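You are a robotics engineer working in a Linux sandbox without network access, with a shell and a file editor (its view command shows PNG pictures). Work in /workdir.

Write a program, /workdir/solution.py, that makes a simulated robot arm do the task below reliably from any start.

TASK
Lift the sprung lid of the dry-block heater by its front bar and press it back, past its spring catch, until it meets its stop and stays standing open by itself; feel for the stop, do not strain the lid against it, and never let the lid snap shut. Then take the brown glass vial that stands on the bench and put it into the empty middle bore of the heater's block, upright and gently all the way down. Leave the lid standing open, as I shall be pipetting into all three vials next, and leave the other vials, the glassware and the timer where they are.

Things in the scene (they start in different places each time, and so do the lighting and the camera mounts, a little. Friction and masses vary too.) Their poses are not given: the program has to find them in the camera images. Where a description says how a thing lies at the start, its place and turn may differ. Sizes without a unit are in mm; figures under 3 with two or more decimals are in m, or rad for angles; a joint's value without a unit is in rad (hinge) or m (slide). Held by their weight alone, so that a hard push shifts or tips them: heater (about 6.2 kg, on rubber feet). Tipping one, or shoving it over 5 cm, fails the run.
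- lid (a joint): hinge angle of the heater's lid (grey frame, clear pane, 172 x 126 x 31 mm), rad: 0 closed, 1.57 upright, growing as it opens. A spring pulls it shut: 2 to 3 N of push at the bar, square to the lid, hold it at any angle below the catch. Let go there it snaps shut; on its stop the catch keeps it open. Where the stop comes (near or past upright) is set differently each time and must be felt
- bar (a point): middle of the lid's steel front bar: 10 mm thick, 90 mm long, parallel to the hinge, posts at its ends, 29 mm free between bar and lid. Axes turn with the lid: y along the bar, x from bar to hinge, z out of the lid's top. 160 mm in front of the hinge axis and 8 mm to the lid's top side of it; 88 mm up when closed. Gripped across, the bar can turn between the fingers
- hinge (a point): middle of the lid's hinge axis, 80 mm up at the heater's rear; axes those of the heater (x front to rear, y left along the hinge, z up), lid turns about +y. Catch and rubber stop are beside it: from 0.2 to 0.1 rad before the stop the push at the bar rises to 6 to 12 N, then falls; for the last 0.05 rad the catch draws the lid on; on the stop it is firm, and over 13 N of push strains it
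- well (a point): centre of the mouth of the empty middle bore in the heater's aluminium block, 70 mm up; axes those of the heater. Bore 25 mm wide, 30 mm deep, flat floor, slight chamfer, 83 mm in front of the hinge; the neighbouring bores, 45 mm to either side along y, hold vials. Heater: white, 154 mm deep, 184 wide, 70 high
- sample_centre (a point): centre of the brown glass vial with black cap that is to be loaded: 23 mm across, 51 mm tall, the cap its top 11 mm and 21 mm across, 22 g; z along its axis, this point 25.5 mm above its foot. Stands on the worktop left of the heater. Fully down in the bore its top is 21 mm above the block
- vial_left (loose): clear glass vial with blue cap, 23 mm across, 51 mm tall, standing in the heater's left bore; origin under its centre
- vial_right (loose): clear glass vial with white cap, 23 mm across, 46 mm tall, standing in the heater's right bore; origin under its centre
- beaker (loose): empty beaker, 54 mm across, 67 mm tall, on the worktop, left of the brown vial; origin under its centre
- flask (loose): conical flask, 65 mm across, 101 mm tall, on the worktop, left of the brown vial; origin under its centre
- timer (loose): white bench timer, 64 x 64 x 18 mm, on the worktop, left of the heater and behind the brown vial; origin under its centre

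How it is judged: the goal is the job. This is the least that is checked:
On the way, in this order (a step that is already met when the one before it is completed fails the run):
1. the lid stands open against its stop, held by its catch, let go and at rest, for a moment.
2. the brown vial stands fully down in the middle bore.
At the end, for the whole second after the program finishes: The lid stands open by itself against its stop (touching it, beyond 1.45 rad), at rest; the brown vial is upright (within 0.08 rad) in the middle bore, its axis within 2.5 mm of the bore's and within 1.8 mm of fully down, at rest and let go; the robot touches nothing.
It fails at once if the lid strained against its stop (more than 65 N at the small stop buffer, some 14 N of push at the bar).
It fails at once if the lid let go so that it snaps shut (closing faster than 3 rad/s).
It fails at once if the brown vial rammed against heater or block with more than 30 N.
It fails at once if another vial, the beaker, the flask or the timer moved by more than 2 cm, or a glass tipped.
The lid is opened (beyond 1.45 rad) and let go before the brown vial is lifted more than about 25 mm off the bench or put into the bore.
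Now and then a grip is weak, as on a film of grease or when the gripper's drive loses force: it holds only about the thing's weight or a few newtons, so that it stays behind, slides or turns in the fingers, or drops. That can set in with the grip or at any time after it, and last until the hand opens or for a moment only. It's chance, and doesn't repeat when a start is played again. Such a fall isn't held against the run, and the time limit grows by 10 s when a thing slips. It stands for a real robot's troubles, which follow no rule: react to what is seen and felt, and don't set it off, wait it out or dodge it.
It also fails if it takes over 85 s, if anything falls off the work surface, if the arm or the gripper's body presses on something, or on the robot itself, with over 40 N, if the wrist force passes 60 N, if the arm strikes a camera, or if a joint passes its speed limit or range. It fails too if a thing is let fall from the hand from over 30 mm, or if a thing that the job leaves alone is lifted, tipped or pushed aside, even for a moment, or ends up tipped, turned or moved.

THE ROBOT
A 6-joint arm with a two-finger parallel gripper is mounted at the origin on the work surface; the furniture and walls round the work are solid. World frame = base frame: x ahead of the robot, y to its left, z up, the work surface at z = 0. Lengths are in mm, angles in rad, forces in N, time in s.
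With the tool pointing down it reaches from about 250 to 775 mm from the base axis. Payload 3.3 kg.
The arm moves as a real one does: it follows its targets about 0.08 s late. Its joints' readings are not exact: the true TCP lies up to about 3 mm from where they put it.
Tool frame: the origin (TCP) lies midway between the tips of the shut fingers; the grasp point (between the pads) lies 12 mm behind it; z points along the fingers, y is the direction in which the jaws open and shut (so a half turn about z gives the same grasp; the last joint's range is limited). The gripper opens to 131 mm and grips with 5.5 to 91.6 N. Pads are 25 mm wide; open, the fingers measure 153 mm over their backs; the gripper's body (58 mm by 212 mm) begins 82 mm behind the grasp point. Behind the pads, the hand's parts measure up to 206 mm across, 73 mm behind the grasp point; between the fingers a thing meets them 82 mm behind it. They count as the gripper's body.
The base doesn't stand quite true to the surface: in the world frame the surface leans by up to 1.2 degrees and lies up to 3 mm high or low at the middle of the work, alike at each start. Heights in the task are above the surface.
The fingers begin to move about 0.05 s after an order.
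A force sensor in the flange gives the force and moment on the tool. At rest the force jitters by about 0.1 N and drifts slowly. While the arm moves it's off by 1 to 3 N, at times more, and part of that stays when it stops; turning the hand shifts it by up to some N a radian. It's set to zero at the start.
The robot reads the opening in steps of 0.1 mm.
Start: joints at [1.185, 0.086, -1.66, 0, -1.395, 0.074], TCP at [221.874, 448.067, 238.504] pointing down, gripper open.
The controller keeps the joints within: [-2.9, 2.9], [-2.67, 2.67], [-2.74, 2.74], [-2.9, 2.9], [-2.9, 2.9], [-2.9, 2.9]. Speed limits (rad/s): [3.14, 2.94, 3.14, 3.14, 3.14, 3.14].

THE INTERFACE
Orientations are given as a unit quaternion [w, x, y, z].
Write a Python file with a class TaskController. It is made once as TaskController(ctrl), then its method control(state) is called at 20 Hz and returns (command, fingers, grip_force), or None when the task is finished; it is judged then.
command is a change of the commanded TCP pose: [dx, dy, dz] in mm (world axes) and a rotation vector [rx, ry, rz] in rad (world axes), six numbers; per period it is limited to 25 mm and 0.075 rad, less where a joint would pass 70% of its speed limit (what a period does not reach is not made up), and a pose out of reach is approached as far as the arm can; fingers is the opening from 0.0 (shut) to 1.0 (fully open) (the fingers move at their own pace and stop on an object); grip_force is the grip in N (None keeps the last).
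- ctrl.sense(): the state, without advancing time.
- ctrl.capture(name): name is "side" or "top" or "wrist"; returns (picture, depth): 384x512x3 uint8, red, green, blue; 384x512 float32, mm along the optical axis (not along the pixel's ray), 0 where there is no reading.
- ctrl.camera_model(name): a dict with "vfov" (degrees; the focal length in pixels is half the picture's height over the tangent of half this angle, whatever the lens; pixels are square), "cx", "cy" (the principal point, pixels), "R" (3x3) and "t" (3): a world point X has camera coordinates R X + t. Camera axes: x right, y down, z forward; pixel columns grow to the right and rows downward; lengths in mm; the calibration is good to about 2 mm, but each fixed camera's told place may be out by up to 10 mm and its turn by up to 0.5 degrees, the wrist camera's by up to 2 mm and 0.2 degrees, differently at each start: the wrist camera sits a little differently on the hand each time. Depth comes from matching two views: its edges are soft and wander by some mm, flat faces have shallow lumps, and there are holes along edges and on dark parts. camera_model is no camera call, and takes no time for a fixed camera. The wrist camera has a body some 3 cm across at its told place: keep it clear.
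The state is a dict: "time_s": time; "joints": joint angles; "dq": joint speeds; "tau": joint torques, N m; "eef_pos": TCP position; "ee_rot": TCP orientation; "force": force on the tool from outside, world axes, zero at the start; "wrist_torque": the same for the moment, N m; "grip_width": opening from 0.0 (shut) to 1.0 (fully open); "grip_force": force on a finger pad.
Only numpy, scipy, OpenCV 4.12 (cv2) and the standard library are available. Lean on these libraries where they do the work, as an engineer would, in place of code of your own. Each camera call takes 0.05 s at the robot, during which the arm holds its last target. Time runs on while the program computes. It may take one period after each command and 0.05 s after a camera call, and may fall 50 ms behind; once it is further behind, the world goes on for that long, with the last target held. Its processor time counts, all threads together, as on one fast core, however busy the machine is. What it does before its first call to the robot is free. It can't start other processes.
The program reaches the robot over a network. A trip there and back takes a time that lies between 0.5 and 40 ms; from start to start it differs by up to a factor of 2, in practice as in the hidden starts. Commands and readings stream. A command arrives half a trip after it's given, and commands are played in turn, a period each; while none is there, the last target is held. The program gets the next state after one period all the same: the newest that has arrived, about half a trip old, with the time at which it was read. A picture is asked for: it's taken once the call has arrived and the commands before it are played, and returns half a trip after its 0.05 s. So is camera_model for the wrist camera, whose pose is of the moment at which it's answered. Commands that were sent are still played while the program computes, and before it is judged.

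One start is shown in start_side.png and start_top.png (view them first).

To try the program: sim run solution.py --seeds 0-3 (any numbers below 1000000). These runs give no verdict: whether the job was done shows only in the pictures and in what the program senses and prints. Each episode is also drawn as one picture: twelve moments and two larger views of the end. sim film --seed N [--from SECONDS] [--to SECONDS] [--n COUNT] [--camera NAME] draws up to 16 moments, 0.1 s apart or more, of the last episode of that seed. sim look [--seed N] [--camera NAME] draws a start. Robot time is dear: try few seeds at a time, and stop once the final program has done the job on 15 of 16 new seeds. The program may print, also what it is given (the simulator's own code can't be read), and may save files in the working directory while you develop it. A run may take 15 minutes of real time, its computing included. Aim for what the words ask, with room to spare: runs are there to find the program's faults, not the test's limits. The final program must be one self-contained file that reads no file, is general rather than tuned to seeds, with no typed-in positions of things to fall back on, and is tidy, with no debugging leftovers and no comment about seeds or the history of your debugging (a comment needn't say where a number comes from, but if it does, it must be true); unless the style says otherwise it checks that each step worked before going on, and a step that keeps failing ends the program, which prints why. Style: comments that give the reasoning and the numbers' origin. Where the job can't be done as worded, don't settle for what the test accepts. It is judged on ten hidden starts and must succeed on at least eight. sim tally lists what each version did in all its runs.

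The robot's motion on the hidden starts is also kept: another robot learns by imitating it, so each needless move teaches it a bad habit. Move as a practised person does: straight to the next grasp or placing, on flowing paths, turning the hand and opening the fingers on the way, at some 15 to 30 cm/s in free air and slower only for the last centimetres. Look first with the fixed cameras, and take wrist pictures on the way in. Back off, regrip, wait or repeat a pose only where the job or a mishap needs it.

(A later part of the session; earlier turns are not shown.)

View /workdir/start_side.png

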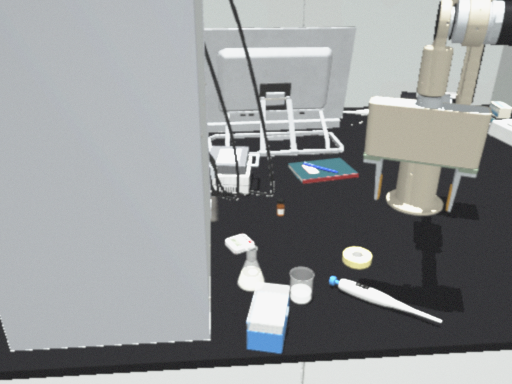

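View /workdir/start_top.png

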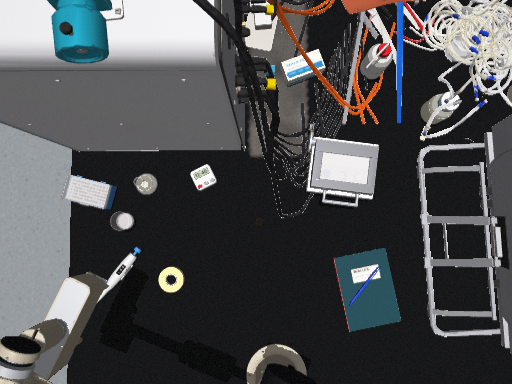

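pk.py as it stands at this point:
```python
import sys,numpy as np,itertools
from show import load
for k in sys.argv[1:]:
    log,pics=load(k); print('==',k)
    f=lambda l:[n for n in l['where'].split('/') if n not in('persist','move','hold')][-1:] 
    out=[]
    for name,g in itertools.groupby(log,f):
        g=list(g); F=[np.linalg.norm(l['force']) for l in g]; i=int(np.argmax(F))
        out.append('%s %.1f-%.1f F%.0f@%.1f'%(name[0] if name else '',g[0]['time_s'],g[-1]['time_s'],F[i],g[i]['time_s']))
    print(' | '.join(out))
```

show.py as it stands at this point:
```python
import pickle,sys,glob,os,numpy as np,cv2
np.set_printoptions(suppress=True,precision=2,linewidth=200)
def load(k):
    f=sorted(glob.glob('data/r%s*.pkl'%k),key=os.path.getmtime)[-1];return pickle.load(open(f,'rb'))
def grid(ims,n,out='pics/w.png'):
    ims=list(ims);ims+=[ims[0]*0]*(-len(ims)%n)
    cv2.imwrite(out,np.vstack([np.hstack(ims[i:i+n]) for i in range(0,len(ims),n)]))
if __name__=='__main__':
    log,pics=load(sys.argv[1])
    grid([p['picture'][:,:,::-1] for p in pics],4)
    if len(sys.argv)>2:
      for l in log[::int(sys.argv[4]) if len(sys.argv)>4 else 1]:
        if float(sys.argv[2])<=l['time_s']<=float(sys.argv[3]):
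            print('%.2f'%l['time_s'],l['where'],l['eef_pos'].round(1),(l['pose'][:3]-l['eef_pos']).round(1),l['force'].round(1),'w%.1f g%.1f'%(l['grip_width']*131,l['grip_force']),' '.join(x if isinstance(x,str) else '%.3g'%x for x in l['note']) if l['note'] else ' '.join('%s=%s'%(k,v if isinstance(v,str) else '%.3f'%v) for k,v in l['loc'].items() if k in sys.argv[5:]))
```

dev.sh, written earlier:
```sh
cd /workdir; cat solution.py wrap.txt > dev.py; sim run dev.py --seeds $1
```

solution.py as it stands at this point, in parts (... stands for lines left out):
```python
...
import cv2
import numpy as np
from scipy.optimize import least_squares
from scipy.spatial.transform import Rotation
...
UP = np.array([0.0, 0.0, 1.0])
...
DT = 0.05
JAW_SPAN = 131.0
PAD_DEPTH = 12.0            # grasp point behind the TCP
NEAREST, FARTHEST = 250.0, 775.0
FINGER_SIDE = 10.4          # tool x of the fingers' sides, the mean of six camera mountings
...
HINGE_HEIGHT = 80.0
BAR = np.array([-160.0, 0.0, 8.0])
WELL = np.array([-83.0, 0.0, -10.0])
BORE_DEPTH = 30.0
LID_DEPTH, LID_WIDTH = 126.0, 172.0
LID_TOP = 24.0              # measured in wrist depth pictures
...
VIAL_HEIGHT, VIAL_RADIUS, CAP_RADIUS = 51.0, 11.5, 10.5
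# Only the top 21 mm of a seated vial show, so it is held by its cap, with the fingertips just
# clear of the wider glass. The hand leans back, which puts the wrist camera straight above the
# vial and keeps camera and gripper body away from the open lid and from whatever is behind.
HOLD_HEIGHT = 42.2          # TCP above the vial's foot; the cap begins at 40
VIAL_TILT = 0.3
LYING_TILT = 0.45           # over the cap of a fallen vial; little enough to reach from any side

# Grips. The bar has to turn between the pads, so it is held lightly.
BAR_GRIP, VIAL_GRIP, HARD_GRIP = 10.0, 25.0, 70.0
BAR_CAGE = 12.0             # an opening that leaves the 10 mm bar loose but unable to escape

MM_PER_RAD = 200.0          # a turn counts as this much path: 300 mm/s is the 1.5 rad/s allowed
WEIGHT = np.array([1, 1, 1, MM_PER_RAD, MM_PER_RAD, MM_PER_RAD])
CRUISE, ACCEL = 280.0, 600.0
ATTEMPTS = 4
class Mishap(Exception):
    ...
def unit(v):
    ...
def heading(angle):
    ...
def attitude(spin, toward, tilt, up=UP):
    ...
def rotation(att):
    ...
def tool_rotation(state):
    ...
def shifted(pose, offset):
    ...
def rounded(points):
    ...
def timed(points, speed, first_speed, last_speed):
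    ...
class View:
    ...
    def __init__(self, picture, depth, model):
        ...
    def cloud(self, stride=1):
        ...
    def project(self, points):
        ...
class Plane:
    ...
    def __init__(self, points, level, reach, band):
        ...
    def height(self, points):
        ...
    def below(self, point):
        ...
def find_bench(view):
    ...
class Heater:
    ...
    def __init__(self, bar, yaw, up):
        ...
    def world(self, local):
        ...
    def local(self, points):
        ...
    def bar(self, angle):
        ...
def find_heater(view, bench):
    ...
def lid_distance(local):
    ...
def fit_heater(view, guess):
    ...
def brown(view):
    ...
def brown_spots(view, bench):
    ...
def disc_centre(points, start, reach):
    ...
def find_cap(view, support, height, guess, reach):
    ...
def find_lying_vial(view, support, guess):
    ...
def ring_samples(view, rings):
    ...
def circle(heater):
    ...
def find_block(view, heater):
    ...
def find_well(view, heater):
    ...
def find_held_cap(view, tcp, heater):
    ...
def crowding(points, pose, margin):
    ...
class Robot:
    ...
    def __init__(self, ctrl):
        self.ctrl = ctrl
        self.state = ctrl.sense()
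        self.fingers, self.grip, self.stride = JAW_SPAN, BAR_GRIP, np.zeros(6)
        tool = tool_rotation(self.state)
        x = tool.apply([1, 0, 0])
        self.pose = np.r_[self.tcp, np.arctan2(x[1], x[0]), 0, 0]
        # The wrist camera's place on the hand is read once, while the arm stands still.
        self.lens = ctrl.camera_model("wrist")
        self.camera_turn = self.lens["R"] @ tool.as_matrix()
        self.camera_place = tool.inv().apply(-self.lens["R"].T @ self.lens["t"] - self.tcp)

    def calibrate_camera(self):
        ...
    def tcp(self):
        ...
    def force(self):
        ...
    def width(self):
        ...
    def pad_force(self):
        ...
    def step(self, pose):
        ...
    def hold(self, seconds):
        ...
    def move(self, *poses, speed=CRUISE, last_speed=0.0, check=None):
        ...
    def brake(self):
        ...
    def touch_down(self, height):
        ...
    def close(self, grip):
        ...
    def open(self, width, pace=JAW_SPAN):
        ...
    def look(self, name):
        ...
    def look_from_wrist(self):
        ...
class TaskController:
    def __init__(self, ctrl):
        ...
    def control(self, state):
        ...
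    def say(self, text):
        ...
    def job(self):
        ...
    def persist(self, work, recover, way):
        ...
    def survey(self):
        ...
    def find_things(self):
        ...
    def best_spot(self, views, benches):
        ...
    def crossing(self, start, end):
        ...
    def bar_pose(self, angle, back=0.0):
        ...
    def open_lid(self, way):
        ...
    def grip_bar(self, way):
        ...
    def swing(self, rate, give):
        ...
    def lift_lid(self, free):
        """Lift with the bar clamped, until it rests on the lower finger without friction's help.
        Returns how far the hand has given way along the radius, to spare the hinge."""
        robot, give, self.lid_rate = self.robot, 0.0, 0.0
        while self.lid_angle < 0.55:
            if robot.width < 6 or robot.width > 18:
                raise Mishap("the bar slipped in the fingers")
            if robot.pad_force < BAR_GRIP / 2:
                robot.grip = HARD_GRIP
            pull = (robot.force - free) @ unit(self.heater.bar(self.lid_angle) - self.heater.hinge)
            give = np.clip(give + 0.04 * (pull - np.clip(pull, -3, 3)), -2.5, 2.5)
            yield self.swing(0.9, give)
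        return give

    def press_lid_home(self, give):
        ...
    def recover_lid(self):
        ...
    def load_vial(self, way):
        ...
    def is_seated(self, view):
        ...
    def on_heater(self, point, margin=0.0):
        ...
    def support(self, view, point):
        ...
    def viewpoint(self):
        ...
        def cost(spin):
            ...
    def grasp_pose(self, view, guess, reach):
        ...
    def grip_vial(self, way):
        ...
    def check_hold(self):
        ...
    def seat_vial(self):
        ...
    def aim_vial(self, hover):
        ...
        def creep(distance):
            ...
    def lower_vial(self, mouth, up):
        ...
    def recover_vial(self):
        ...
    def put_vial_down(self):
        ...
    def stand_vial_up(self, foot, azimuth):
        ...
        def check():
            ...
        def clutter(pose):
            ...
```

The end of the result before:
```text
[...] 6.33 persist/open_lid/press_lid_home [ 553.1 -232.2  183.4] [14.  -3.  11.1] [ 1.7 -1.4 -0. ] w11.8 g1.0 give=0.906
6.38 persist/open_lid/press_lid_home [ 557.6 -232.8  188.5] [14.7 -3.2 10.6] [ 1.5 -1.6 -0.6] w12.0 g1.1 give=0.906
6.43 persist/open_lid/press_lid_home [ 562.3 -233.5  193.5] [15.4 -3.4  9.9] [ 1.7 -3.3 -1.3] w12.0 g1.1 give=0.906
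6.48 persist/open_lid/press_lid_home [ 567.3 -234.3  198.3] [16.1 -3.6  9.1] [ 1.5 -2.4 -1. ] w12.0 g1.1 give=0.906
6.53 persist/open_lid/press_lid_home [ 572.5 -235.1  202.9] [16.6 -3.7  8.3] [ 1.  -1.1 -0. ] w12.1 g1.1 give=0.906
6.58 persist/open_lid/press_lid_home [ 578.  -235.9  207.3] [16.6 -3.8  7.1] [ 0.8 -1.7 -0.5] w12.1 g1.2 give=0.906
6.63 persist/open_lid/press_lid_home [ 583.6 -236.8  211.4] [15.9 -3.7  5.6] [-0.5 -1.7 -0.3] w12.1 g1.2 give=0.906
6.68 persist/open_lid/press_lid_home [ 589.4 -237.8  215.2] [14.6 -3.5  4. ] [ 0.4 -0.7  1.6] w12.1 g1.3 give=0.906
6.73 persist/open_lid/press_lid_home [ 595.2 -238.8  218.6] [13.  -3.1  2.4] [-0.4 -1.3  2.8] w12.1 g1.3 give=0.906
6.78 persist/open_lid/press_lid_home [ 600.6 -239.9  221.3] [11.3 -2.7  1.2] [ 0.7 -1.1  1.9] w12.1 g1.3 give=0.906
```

```bash
cd /workdir && python3 - <<'EOF'
s=open('solution.py').read()
def rep(a,b,n=1):
    global s
    assert s.count(a)==n,(a,s.count(a))
    s=s.replace(a,b)
rep("""# Grips. The bar has to turn between the pads, so it is held lightly.
BAR_GRIP, VIAL_GRIP, HARD_GRIP = 10.0, 25.0, 70.0""","""# Grips. The bar is held lightly: it has to turn between the pads, and a hard clamp turns the
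# arm's few millimetres of lag into a shove on the heater.
BAR_GRIP, VIAL_GRIP, HARD_GRIP = 6.5, 25.0, 70.0""")
rep("""            if robot.pad_force < BAR_GRIP / 2:
                robot.grip = HARD_GRIP
""","""            if robot.pad_force < BAR_GRIP / 2:          # a slack clamp: carry the bar as on a ramp
                robot.fingers, robot.grip = BAR_CAGE - 1, HARD_GRIP
""")
rep("self.grip, self.stride = JAW_SPAN, BAR_GRIP,","self.grip, self.stride = JAW_SPAN, VIAL_GRIP,")
open('solution.py','w').write(s)
EOF
sh dev.sh 103-106
```

```text
seed 103: ran (23.38 s, 0.05 s of it while the program computed)
  peaks (forces smoothed over 0.04 s; joint_speed as a share of its limit): {'wrist_N': 16.02, 'joint_speed': 0.43}
  printed:
      8.7 s  lid on its stop at 1.65 rad, after a catch of 10 N
     20.9 s  vial on the bore's floor, 29.8 mm down
     22.1 s  done: the lid stands open and the vial is seated
    saved r60141_23018
seed 104: ran (23.43 s, 0.05 s of it while the program computed)
  peaks (forces smoothed over 0.04 s; joint_speed as a share of its limit): {'wrist_N': 15.13, 'joint_speed': 0.37}
  printed:
      9.8 s  lid on its stop at 2.00 rad, after a catch of 9 N
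     20.9 s  vial on the bore's floor, 29.3 mm down
     22.1 s  done: the lid stands open and the vial is seated
    saved r74619_23016
seed 105: ran (22.73 s)
  peaks (forces smoothed over 0.04 s; joint_speed as a share of its limit): {'wrist_N': 15.61, 'joint_speed': 0.41}
  printed:
      9.0 s  lid on its stop at 1.72 rad, after a catch of 11 N
     20.2 s  vial on the bore's floor, 29.8 mm down
     21.4 s  done: the lid stands open and the vial is seated
    saved r104145_23022
seed 106: ran (22.73 s)
  peaks (forces smoothed over 0.04 s; joint_speed as a share of its limit): {'wrist_N': 16.27, 'joint_speed': 0.53}
  printed:
      8.8 s  lid on its stop at 1.59 rad, after a catch of 11 N
     20.2 s  vial on the bore's floor, 29.3 mm down
     21.4 s  done: the lid stands open and the vial is seated
    saved r21695_23018
seed 103 drawn, picture: /workdir/pics/film_23_103.png
seed 104 drawn, picture: /workdir/pics/film_23_104.png
seed 105 drawn, picture: /workdir/pics/film_23_105.png
seed 106 drawn, picture: /workdir/pics/film_23_106.png
4 run
```

```bash
cd /workdir && python3 pk.py 60141 74619 104145 21695; python3 show.py 21695 6.8 9.6 1 push passed peak; python3 - <<'EOF'
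import cv2,numpy as np
ims=[cv2.imread('/workdir/pics/film_23_%d.png'%s)[675:] for s in (103,104,105,106)]
cv2.imwrite('/workdir/pics/z.png',cv2.resize(np.vstack([np.hstack(ims[:2]),np.hstack(ims[2:])]),None,fx=.8,fy=.8))
EOF
```

View /workdir/pics/z.png

```text
== 60141
grip_bar 0.0-4.9 F5@3.1 | close 5.0-5.2 F18@5.2 | lift_lid 5.3-6.1 F20@5.3 | press_lid_home 6.1-8.7 F18@8.1 | open 8.7-9.1 F8@8.8 | open_lid 9.1-9.2 F3@9.1 | grip_vial 9.2-14.6 F5@9.8 | close 14.6-14.9 F2@14.7 | seat_vial 14.9-17.7 F3@17.3 | aim_vial 17.8-18.1 F2@17.9 | seat_vial 18.1-18.9 F3@18.3 | lower_vial 18.9-20.8 F4@20.8 | open 20.9-21.0 F9@21.0 | load_vial 21.1-21.9 F3@21.6 |  22.0-22.0 F1@22.0
== 74619
grip_bar 0.0-4.7 F4@4.2 | close 4.7-5.0 F3@5.0 | lift_lid 5.0-5.8 F17@5.5 | press_lid_home 5.9-9.8 F14@9.1 | open 9.8-10.2 F7@9.9 | open_lid 10.2-10.3 F2@10.3 | grip_vial 10.3-15.3 F5@12.0 | close 15.3-15.6 F1@15.3 | seat_vial 15.6-17.9 F3@17.3 | aim_vial 17.9-18.2 F2@18.1 | seat_vial 18.3-19.0 F2@18.5 | lower_vial 19.1-20.9 F2@20.7 | open 20.9-21.1 F7@21.0 | load_vial 21.1-22.0 F3@21.5 |  22.0-22.0 F1@22.0
== 104145
grip_bar 0.0-4.6 F7@3.1 | close 4.7-4.9 F6@4.8 | lift_lid 5.0-5.8 F15@5.7 | press_lid_home 5.8-8.9 F17@8.1 | open 9.0-9.3 F8@9.0 | open_lid 9.4-9.4 F5@9.4 | grip_vial 9.5-14.4 F6@10.6 | close 14.4-14.7 F3@14.5 | seat_vial 14.7-17.1 F4@15.6 | aim_vial 17.1-17.4 F3@17.2 | seat_vial 17.5-18.2 F3@18.1 | lower_vial 18.3-20.2 F4@20.2 | open 20.2-20.4 F11@20.3 | load_vial 20.4-21.3 F4@20.8 |  21.3-21.3 F3@21.3
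== 21695
grip_bar 0.0-4.9 F6@4.2 | close 4.9-5.2 F14@5.2 | lift_lid 5.2-6.0 F17@5.3 | press_lid_home 6.1-8.7 F15@7.8 | open 8.8-9.1 F8@8.8 | open_lid 9.2-9.2 F4@9.2 | grip_vial 9.3-14.3 F6@10.7 | close 14.4-14.6 F3@14.6 | seat_vial 14.7-17.2 F5@16.2 | aim_vial 17.2-17.5 F3@17.2 | seat_vial 17.6-18.3 F4@18.2 | lower_vial 18.4-20.2 F3@19.8 | open 20.2-20.4 F7@20.3 | load_vial 20.4-21.3 F4@20.8 |  21.3-21.3 F3@21.3
6.83 persist/open_lid/press_lid_home [ 488.2 -221.2  222.3] [ 9.  -3.2  2.4] [-1.1 -2.2  2.1] w12.1 g1.3 peak=0.000 push=2.622
6.88 persist/open_lid/press_lid_home [ 491.9 -222.1  223.9] [ 8.  -2.9  1.8] [-2.1 -2.3  2.5] w12.1 g1.3 peak=2.577 push=2.577
6.93 persist/open_lid/press_lid_home [ 495.3 -222.9  225.2] [ 7.1 -2.7  1.3] [-2.1 -2.1  2.6] w12.1 g1.3 peak=2.594 push=2.594
6.98 persist/open_lid/press_lid_home [ 498.4 -223.6  226.3] [ 6.3 -2.6  0.8] [-1.4 -2.5  2.5] w12.1 g1.3 peak=2.594 push=2.525
7.03 persist/open_lid/press_lid_home [ 501.2 -224.2  227.3] [ 5.6 -2.4  0.4] [-2.1 -2.5  2.8] w12.1 g1.3 peak=2.594 push=2.502
7.08 persist/open_lid/press_lid_home [ 503.7 -224.8  228.2] [ 5.2 -2.4  0.1] [-2.3 -2.3  2.5] w12.1 g1.2 peak=2.594 push=2.432
7.13 persist/open_lid/press_lid_home [ 506.1 -225.4  228.8] [ 4.9 -2.3  0. ] [-1.6 -2.3  2.4] w12.1 g1.2 peak=2.594 push=2.384
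7.18 persist/open_lid/press_lid_home [ 508.3 -226.1  229.2] [ 4.9 -2.1  0.2] [-2.1 -2.7  2.1] w12.1 g1.2 peak=2.594 push=2.336
7.23 persist/open_lid/press_lid_home [ 509.9 -226.6  229.4] [ 5.4 -2.   0.4] [-1.8 -2.3  1.9] w12.1 g1.2 peak=2.594 push=2.316
7.28 persist/open_lid/press_lid_home [ 511.3 -227.   229.7] [ 6.2 -2.2  0.6] [-2.6 -2.3  2. ] w12.1 g1.2 peak=2.594 push=2.320
7.33 persist/open_lid/press_lid_home [ 513.  -227.4  230.2] [ 6.7 -2.3  0.5] [-2.  -1.7  1.5] w12.1 g1.1 peak=2.594 push=2.253
7.38 persist/open_lid/press_lid_home [ 515.1 -227.9  230.7] [ 6.8 -2.3  0.3] [-1.3 -1.2  2.1] w12.1 g1.1 peak=2.594 push=2.236
7.43 persist/open_lid/press_lid_home [ 517.3 -228.4  231.2] [ 6.8 -2.2  0.2] [-1.1 -1.4  2. ] w12.1 g1.1 peak=2.594 push=2.193
7.48 persist/open_lid/press_lid_home [ 519.5 -229.1  231.6] [ 6.7 -2.1  0.1] [-0.7 -1.5  1.9] w12.1 g1.1 peak=2.594 push=2.172
7.53 persist/open_lid/press_lid_home [ 521.7 -229.7  231.9] [ 6.8 -2.   0.1] [-2.  -1.4  2.9] w12.1 g1.5 peak=3.027 push=3.027
7.58 persist/open_lid/press_lid_home [ 523.6 -230.3  232.2] [ 7.  -1.9  0.1] [-3.6 -1.6  3.8] w12.1 g2.2 peak=4.415 push=4.415
7.63 persist/open_lid/press_lid_home [ 525.5 -230.8  232.4] [ 7.3 -1.9  0.1] [-6.1 -1.3  5.8] w12.1 g3.0 peak=5.957 push=5.957
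7.68 persist/open_lid/press_lid_home [ 527.3 -231.3  232.7] [ 7.7 -2.   0.1] [-7.5 -0.1  7.4] w12.1 g3.9 peak=7.736 push=7.736
7.73 persist/open_lid/press_lid_home [ 529.2 -231.8  233. ] [ 8.  -2.  -0.1] [-8.2 -0.1  8.2] w12.1 g4.2 peak=8.441 push=8.441
7.78 persist/open_lid/press_lid_home [ 531.2 -232.3  233.3] [ 8.2 -2.  -0.3] [-9.7 -0.2  8.2] w12.1 g4.8 peak=9.651 push=9.651
7.83 persist/open_lid/press_lid_home [ 533.2 -232.8  233.6] [ 8.5 -2.  -0.4] [-11.6   0.8   9.8] w12.1 g5.5 peak=11.077 push=11.077
7.88 persist/open_lid/press_lid_home [ 535.1 -233.2  233.7] [ 8.7 -2.1 -0.6] [-9.2  1.   8.7] w12.1 g4.4 peak=11.077 push=8.887
7.93 persist/open_lid/press_lid_home [ 537.8 -233.8  233.8] [ 8.2 -2.  -0.6] [-1.8 -1.7  1.3] w12.1 g0.9 peak=11.077 push=1.776
7.98 persist/open_lid/press_lid_home [ 540.4 -234.4  233.8] [ 6.4 -1.6 -0.6] [ 0.2 -3.8  0.7] w12.1 g0.0 peak=11.077 push=0.000 passed=1.519
8.03 persist/open_lid/press_lid_home [ 543.  -235.   233.7] [ 4.6 -1.2 -0.5] [ 1.  -3.3  0.8] w12.0 g0.4 peak=11.077 push=0.000 passed=1.519
8.08 persist/open_lid/press_lid_home [ 545.5 -235.6  233.7] [ 2.9 -0.8 -0.4] [ 1.9 -4.1  0. ] w12.0 g0.5 peak=11.077 push=0.000 passed=1.519
8.13 persist/open_lid/press_lid_home [ 547.1 -236.   233.6] [ 2.  -0.6 -0.3] [ 3.  -3.1  1.1] w12.0 g0.7 peak=11.077 push=0.000 passed=1.519
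8.18 persist/open_lid/press_lid_home [ 548.1 -236.2  233.5] [ 1.8 -0.6 -0.3] [ 2.8 -3.3  1. ] w12.0 g0.9 peak=11.077 push=0.000 passed=1.519
8.23 persist/open_lid/press_lid_home [ 548.8 -236.3  233.5] [ 2.  -0.7 -0.3] [ 1.7 -3.6 -0.1] w12.0 g0.6 peak=11.077 push=0.000 passed=1.519
8.28 persist/open_lid/press_lid_home [ 549.4 -236.4  233.5] [ 2.1 -0.7 -0.3] [ 1.5 -3.5 -0.3] w12.0 g0.3 peak=11.077 push=0.000 passed=1.519
8.33 persist/open_lid/press_lid_home [ 550.1 -236.6  233.6] [ 2.2 -0.7 -0.4] [ 0.4 -4.1  0.7] w12.0 g0.0 peak=11.077 push=0.000 passed=1.519
8.38 persist/open_lid/press_lid_home [ 551.  -236.9  233.6] [ 2.2 -0.6 -0.5] [ 0.5 -3.6  0.2] w12.0 g0.0 peak=11.077 push=0.000 passed=1.519
8.43 persist/open_lid/press_lid_home [ 551.9 -237.1  233.7] [ 2.  -0.6 -0.6] [ 0.8 -3.4  0.2] w12.0 g0.0 peak=11.077 push=0.000 passed=1.519
8.48 persist/open_lid/press_lid_home [ 552.8 -237.4  233.7] [ 1.9 -0.5 -0.7] [-0.  -3.6  0.5] w12.0 g0.4 peak=11.077 push=0.741 passed=1.519
8.53 persist/open_lid/press_lid_home [ 553.3 -237.5  233.7] [ 2.2 -0.6 -0.6] [-1.1 -4.3  1.1] w12.0 g0.6 peak=11.077 push=1.274 passed=1.519
8.58 persist/open_lid/press_lid_home [ 553.9 -237.6  233.6] [ 2.4 -0.7 -0.7] [-1.7 -4.6  1.6] w12.0 g0.9 peak=11.077 push=1.894 passed=1.519
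8.63 persist/open_lid/press_lid_home [ 554.5 -237.8  233.6] [ 2.1 -0.5 -0.7] [-2.6 -3.6  2. ] w12.1 g1.3 peak=11.077 push=2.583 passed=1.519
8.68 persist/open_lid/press_lid_home [ 555.2 -238.   233.6] [ 1.9 -0.4 -0.7] [-3.6 -3.4  3. ] w12.1 g1.7 peak=11.077 push=3.319 passed=1.519
8.73 persist/open_lid/press_lid_home [ 555.9 -238.1  233.6] [ 1.6 -0.4 -0.7] [-4.1 -3.3  4.1] w12.1 g2.0 peak=11.077 push=3.988 passed=1.519
8.78 persist/open_lid/open/hold [ 556.4 -238.3  233.5] [ 1.1 -0.2 -0.6] [-4.7 -3.4  4.8] w12.1 g2.2 
8.83 persist/open_lid/open/hold [ 556.8 -238.3  233.5] [ 0.7 -0.2 -0.6] [-5.2 -3.5  5.1] w12.1 g2.4 
8.88 persist/open_lid/open/hold [ 557.  -238.4  233.4] [ 0.4 -0.1 -0.5] [-4.6 -3.1  4.2] w12.3 g2.3 
8.93 persist/open_lid/open/hold [ 557.2 -238.4  233.4] [ 0.2 -0.1 -0.5] [-3.2 -3.3  3.2] w14.1 g1.7 
8.98 persist/open_lid/open/hold [ 557.3 -238.4  233.3] [ 0.2 -0.1 -0.4] [-1.7 -3.7  1.8] w16.4 g1.1 
9.03 persist/open_lid/open/hold [ 557.3 -238.3  233.3] [ 0.2 -0.2 -0.4] [-0.5 -3.8  1.1] w18.7 g0.5 
9.08 persist/open_lid/open/hold [ 557.3 -238.3  233.3] [ 0.1 -0.2 -0.4] [ 0.4 -4.4  0.2] w21.3 g0.0 
9.13 persist/open_lid/open/hold [ 557.4 -238.3  233.3] [ 0.1 -0.3 -0.4] [ 0.6 -4.1  0. ] w23.8 g0.0 
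9.18 persist/open_lid/hold [ 557.4 -238.2  233.3] [ 0.1 -0.3 -0.4] [ 0.3 -4.2  0.5] w26.0 g0.0 
9.23 persist/open_lid/hold [ 557.4 -238.2  233.3] [ 0.1 -0.3 -0.4] [ 0.3 -4.2  0.5] w27.3 g0.0 
9.28 persist/load_vial/grip_vial/move [ 557.4 -238.2  233.3] [-0.1 -0.2  0.8] [ 0.4 -4.3  0.1] w27.8 g0.0 
9.33 persist/load_vial/grip_vial/move [ 557.4 -238.2  233.3] [-0.4 -0.2  2.7] [ 0.3 -4.   0.2] w27.9 g0.0 
9.38 persist/load_vial/grip_vial/move [ 557.4 -238.2  233.3] [-1.  -0.   6.4] [ 0.4 -4.1  0.3] w27.9 g0.0 
9.43 persist/load_vial/grip_vial/move [ 557.6 -238.3  233.5] [-2.   0.2 11.3] [ 0.5 -4.4 -0.1] w27.9 g0.0 
9.48 persist/load_vial/grip_vial/move [ 557.7 -238.4  234.4] [-3.4  0.5 16.3] [ 1.4 -4.7 -0.1] w27.9 g0.0 
9.53 persist/load_vial/grip_vial/move [ 556.8 -238.   236.1] [-4.9  0.7 19.7] [ 0.9 -3.8 -0.5] w27.9 g0.0 
9.58 persist/load_vial/grip_vial/move [ 555.7 -237.6  239.9] [-7.5  1.1 20.6] [ 0.2 -3.5 -1.2] w28.1 g0.0
```

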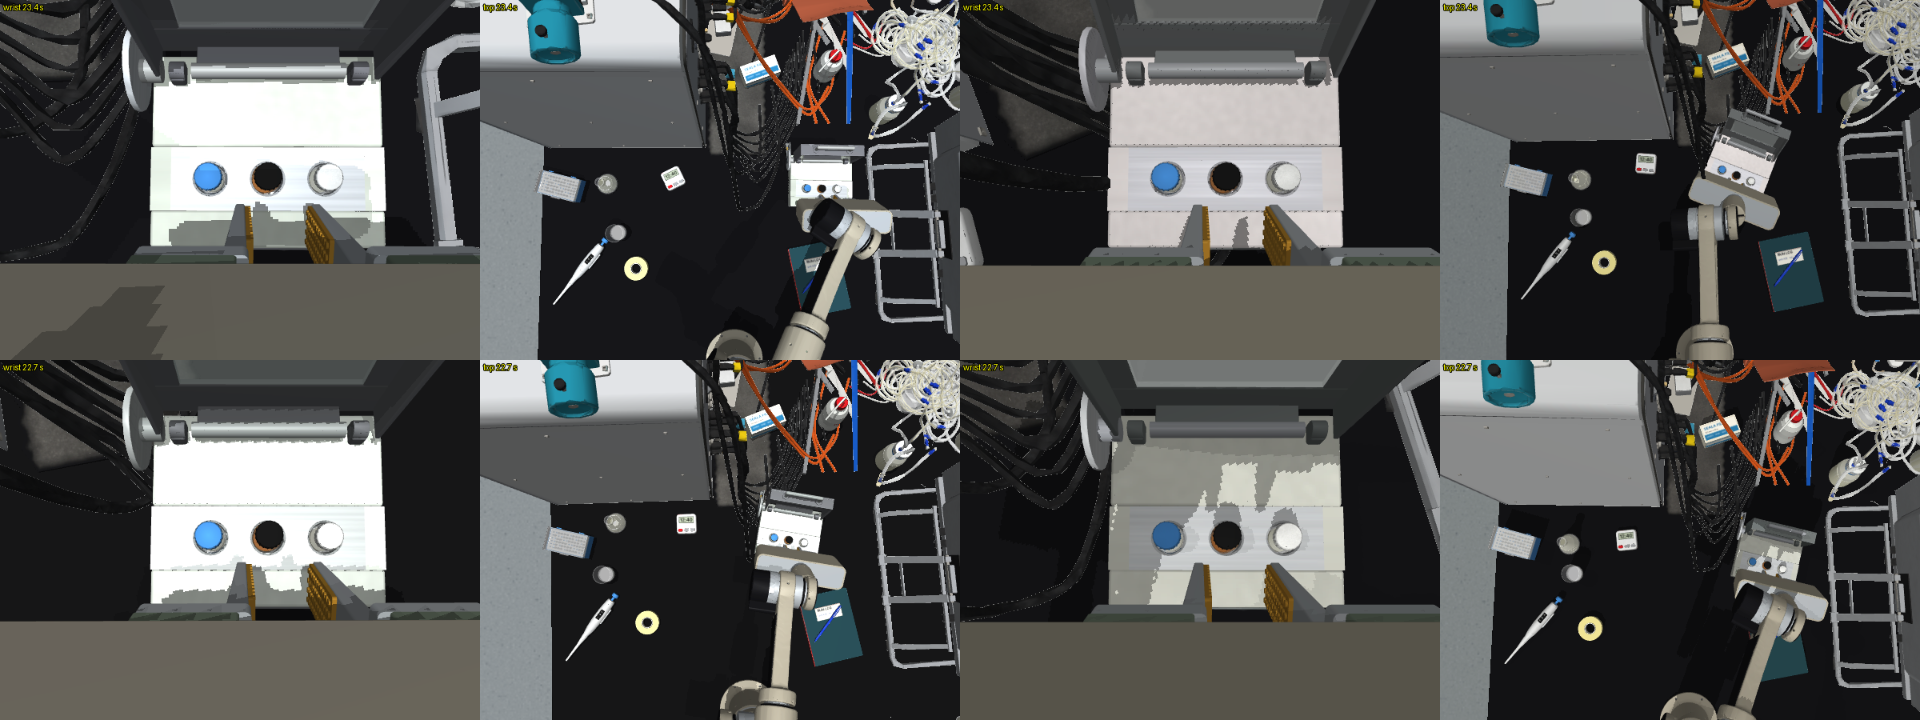

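```bash
cd /workdir && cat > t11.py <<'EOF'
import sys,numpy as np
from solution import *
from show import load
for k in sys.argv[1:]:
    log,pics=load(k)
    i=[j for j,l in enumerate(log) if 'grip_bar/close' in l['where']]
    a,b=log[i[0]+1],log[i[-1]+1]
    R=tool_rotation(b).inv()
    print(k,'dF tool',R.apply(b['force']-a['force']).round(1),'tcp-cmd before',R.apply(a['eef_pos']-a['pose'][:3]).round(1),'after',R.apply(b['eef_pos']-a['pose'][:3]).round(1),b['eef_pos'].round(0),'w',round(b['grip_width']*131,1))
EOF
python3 t11.py 60141 74619 104145 21695 18765 33654 95906 68457 69866; python3 show.py 60141 4.7 6.3 1 give pull
```

```text
60141 dF tool [ 1.2 13.7 -9.3] tcp-cmd before [-0.2 -0.3 -0.9] after [-0.3  0.  -0.4] [ 439. -252.   82.] w 9.8
74619 dF tool [0.3 1.1 0.4] tcp-cmd before [-0.4 -0.4 -1. ] after [-0.3 -0.6 -0.7] [457. -68.  79.] w 9.7
104145 dF tool [-1.   0.6 -0.3] tcp-cmd before [-0.5 -0.3 -1. ] after [-0.3 -0.5 -0.6] [ 434. -117.   81.] w 9.7
21695 dF tool [ 2.2 13.9 -9.8] tcp-cmd before [-0.1 -0.3 -0.9] after [-0.3  0.2 -0.4] [ 396. -200.   80.] w 9.9
18765 dF tool [ 3.4  1.8 -0.4] tcp-cmd before [ 0.1  0.7 -0.8] after [-0.3 -1.  -0.7] [450. -70.  79.] w 9.7
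33654 dF tool [ 1.4  7.4 -6.2] tcp-cmd before [-0.1 -0.8 -1. ] after [-0.2 -0.3 -0.5] [ 516. -226.   82.] w 9.7
95906 dF tool [-0.3  0.4  0. ] tcp-cmd before [-0.5 -0.7 -1. ] after [-0.3 -0.8 -0.7] [ 510. -203.   82.] w 9.7
68457 dF tool [ 1.4  9.8 -7.6] tcp-cmd before [-0.1 -0.4 -0.9] after [-0.2 -0.  -0.4] [ 454. -105.   81.] w 9.7
69866 dF tool [ 0.1 -0.2 -0.8] tcp-cmd before [-0.4 -0.3 -1. ] after [-0.3 -0.6 -0.6] [ 449. -232.   80.] w 9.7
4.73 persist/open_lid/grip_bar/move [ 432.1 -250.9   86.8] [ 5.7 -1.8 -3.2] [-2.4 -0.3 -1.6] w27.9 g0.0 
4.78 persist/open_lid/grip_bar/move [ 434.  -251.3   85.4] [ 4.1 -1.4 -2.4] [-2.4  0.3 -0.6] w27.9 g0.0 
4.83 persist/open_lid/grip_bar/move [ 435.7 -251.8   84.6] [ 2.9 -0.9 -2.1] [-2.8 -0.5 -1. ] w27.9 g0.0 
4.88 persist/open_lid/grip_bar/move [ 436.9 -252.2   83.9] [ 2.  -0.6 -2. ] [-2.7 -0.6 -1.3] w27.9 g0.0 
4.93 persist/open_lid/grip_bar/hold [ 437.7 -252.3   83.4] [ 1.2 -0.4 -1.5] [-3.3 -0.3 -1.4] w27.9 g0.0 
4.98 persist/open_lid/grip_bar/close/hold [ 438.2 -252.5   83.1] [ 0.7 -0.3 -1.2] [-2.8 -0.4 -0.7] w27.9 g0.0 
5.03 persist/open_lid/grip_bar/close/hold [ 438.6 -252.6   82.8] [ 0.3 -0.2 -0.9] [-3.1 -0.4 -1. ] w27.9 g0.0 
5.08 persist/open_lid/grip_bar/close/hold [ 438.8 -252.6   82.6] [ 0.1 -0.2 -0.7] [-3.  -0.5 -0.8] w27.7 g0.0 
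5.13 persist/open_lid/grip_bar/close/hold [ 438.9 -252.6   82.6] [ 0.  -0.2 -0.6] [-3.  -0.1 -1.2] w21.5 g0.0 
5.18 persist/open_lid/grip_bar/close/hold [ 438.9 -252.6   82.6] [ 0.  -0.2 -0.7] [-2.9 -0.3 -0.9] w11.8 g0.0 
5.23 persist/open_lid/grip_bar/close/hold [ 438.7 -252.5   82.4] [ 0.2 -0.2 -0.5] [-17.9  -0.5  -0.3] w10.1 g6.4 
5.28 persist/open_lid/lift_lid [ 438.7 -252.5   82.3] [-0.3 -0.3  0.5] [-19.7  -1.1  -1.1] w9.8 g6.6 give=0.555 pull=16.872
5.33 persist/open_lid/lift_lid [ 438.7 -252.5   82.2] [-0.7 -0.3  2.2] [-19.2  -0.8  -0.7] w9.8 g6.5 give=1.090 pull=16.369
5.38 persist/open_lid/lift_lid [ 438.6 -252.5   82.2] [-1.1 -0.2  4.6] [-18.6  -1.1  -0.7] w9.9 g6.5 give=1.601 pull=15.786
5.43 persist/open_lid/lift_lid [ 438.5 -252.6   82.2] [-1.  -0.2  7.9] [-15.    0.8  -0.6] w9.8 g6.5 give=1.973 pull=12.295
5.48 persist/open_lid/lift_lid [ 438.4 -252.6   82.5] [-0.4 -0.1 11.6] [-6.3  1.1 -3.5] w9.7 g6.5 give=1.987 pull=3.340
5.53 persist/open_lid/lift_lid [ 438.2 -252.6   84. ] [ 0.5 -0.2 14.9] [ 3.4  0.7 -5. ] w9.7 g6.5 give=1.843 pull=-6.589
5.58 persist/open_lid/lift_lid [ 438.3 -252.6   87.1] [ 1.7 -0.3 17.4] [ 6.6 -0.1 -4.9] w9.7 g6.5 give=1.567 pull=-9.909
5.63 persist/open_lid/lift_lid [ 438.6 -252.6   91.4] [ 2.8 -0.3 19.4] [ 3.6  1.1 -4.7] w9.7 g6.5 give=1.410 pull=-6.908
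5.68 persist/open_lid/lift_lid [ 439.1 -252.6   96.2] [ 4.1 -0.4 21.7] [ 1.   1.9 -4.1] w9.7 g6.5 give=1.357 pull=-4.335
5.73 persist/open_lid/lift_lid [ 439.9 -252.5  101.4] [ 5.5 -0.6 23.4] [-1.8  2.6 -4. ] w9.7 g6.5 give=1.357 pull=-1.662
5.78 persist/open_lid/lift_lid [ 440.9 -252.5  107.1] [ 6.9 -0.7 24.5] [-4.8  2.1 -4.1] w9.7 g6.5 give=1.357 pull=0.965
5.83 persist/open_lid/lift_lid [ 442.2 -252.4  113.6] [ 8.3 -0.9 24.8] [-7.1  1.9 -2.9] w9.7 g6.5 give=1.371 pull=3.348
5.88 persist/open_lid/lift_lid [ 443.9 -252.4  120.4] [ 9.4 -1.  24.7] [-9.4  3.3 -2.5] w9.7 g6.5 give=1.473 pull=5.550
5.93 persist/open_lid/lift_lid [ 446.  -252.4  127.3] [10.2 -1.1 24.2] [-13.    4.3   0.2] w9.7 g6.5 give=1.744 pull=9.786
5.98 persist/open_lid/lift_lid [ 448.4 -252.4  134. ] [10.9 -1.3 23.9] [-15.8   2.5   0.3] w9.8 g6.5 give=2.107 pull=12.066
6.03 persist/open_lid/lift_lid [ 450.9 -252.4  140.5] [11.8 -1.4 23.5] [-12.7   0.5  -0.3] w9.8 g6.5 give=2.338 pull=8.776
6.08 persist/open_lid/lift_lid [ 453.6 -252.5  147.2] [13.  -1.5 22.7] [-5.5  2.6 -4. ] w9.8 g6.5 give=2.338 pull=0.543
6.13 persist/open_lid/press_lid_home [ 457.3 -252.6  155.3] [13.5 -1.4 20.3] [ 1.3  5.8 -5.9] w9.7 g6.5 give=2.338
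6.18 persist/open_lid/press_lid_home [ 461.9 -252.7  163.3] [13.4 -1.5 17.7] [ 0.9  5.9 -6.3] w9.7 g6.5 give=2.338
6.23 persist/open_lid/press_lid_home [ 466.4 -252.8  170.3] [13.5 -1.6 16. ] [-4.1  2.8 -3. ] w10.1 g0.9 give=2.338
6.28 persist/open_lid/press_lid_home [ 470.8 -253.6  176.5] [14.1 -1.  14.8] [-4.5  1.5 -2. ] w11.3 g1.0 give=2.338
```

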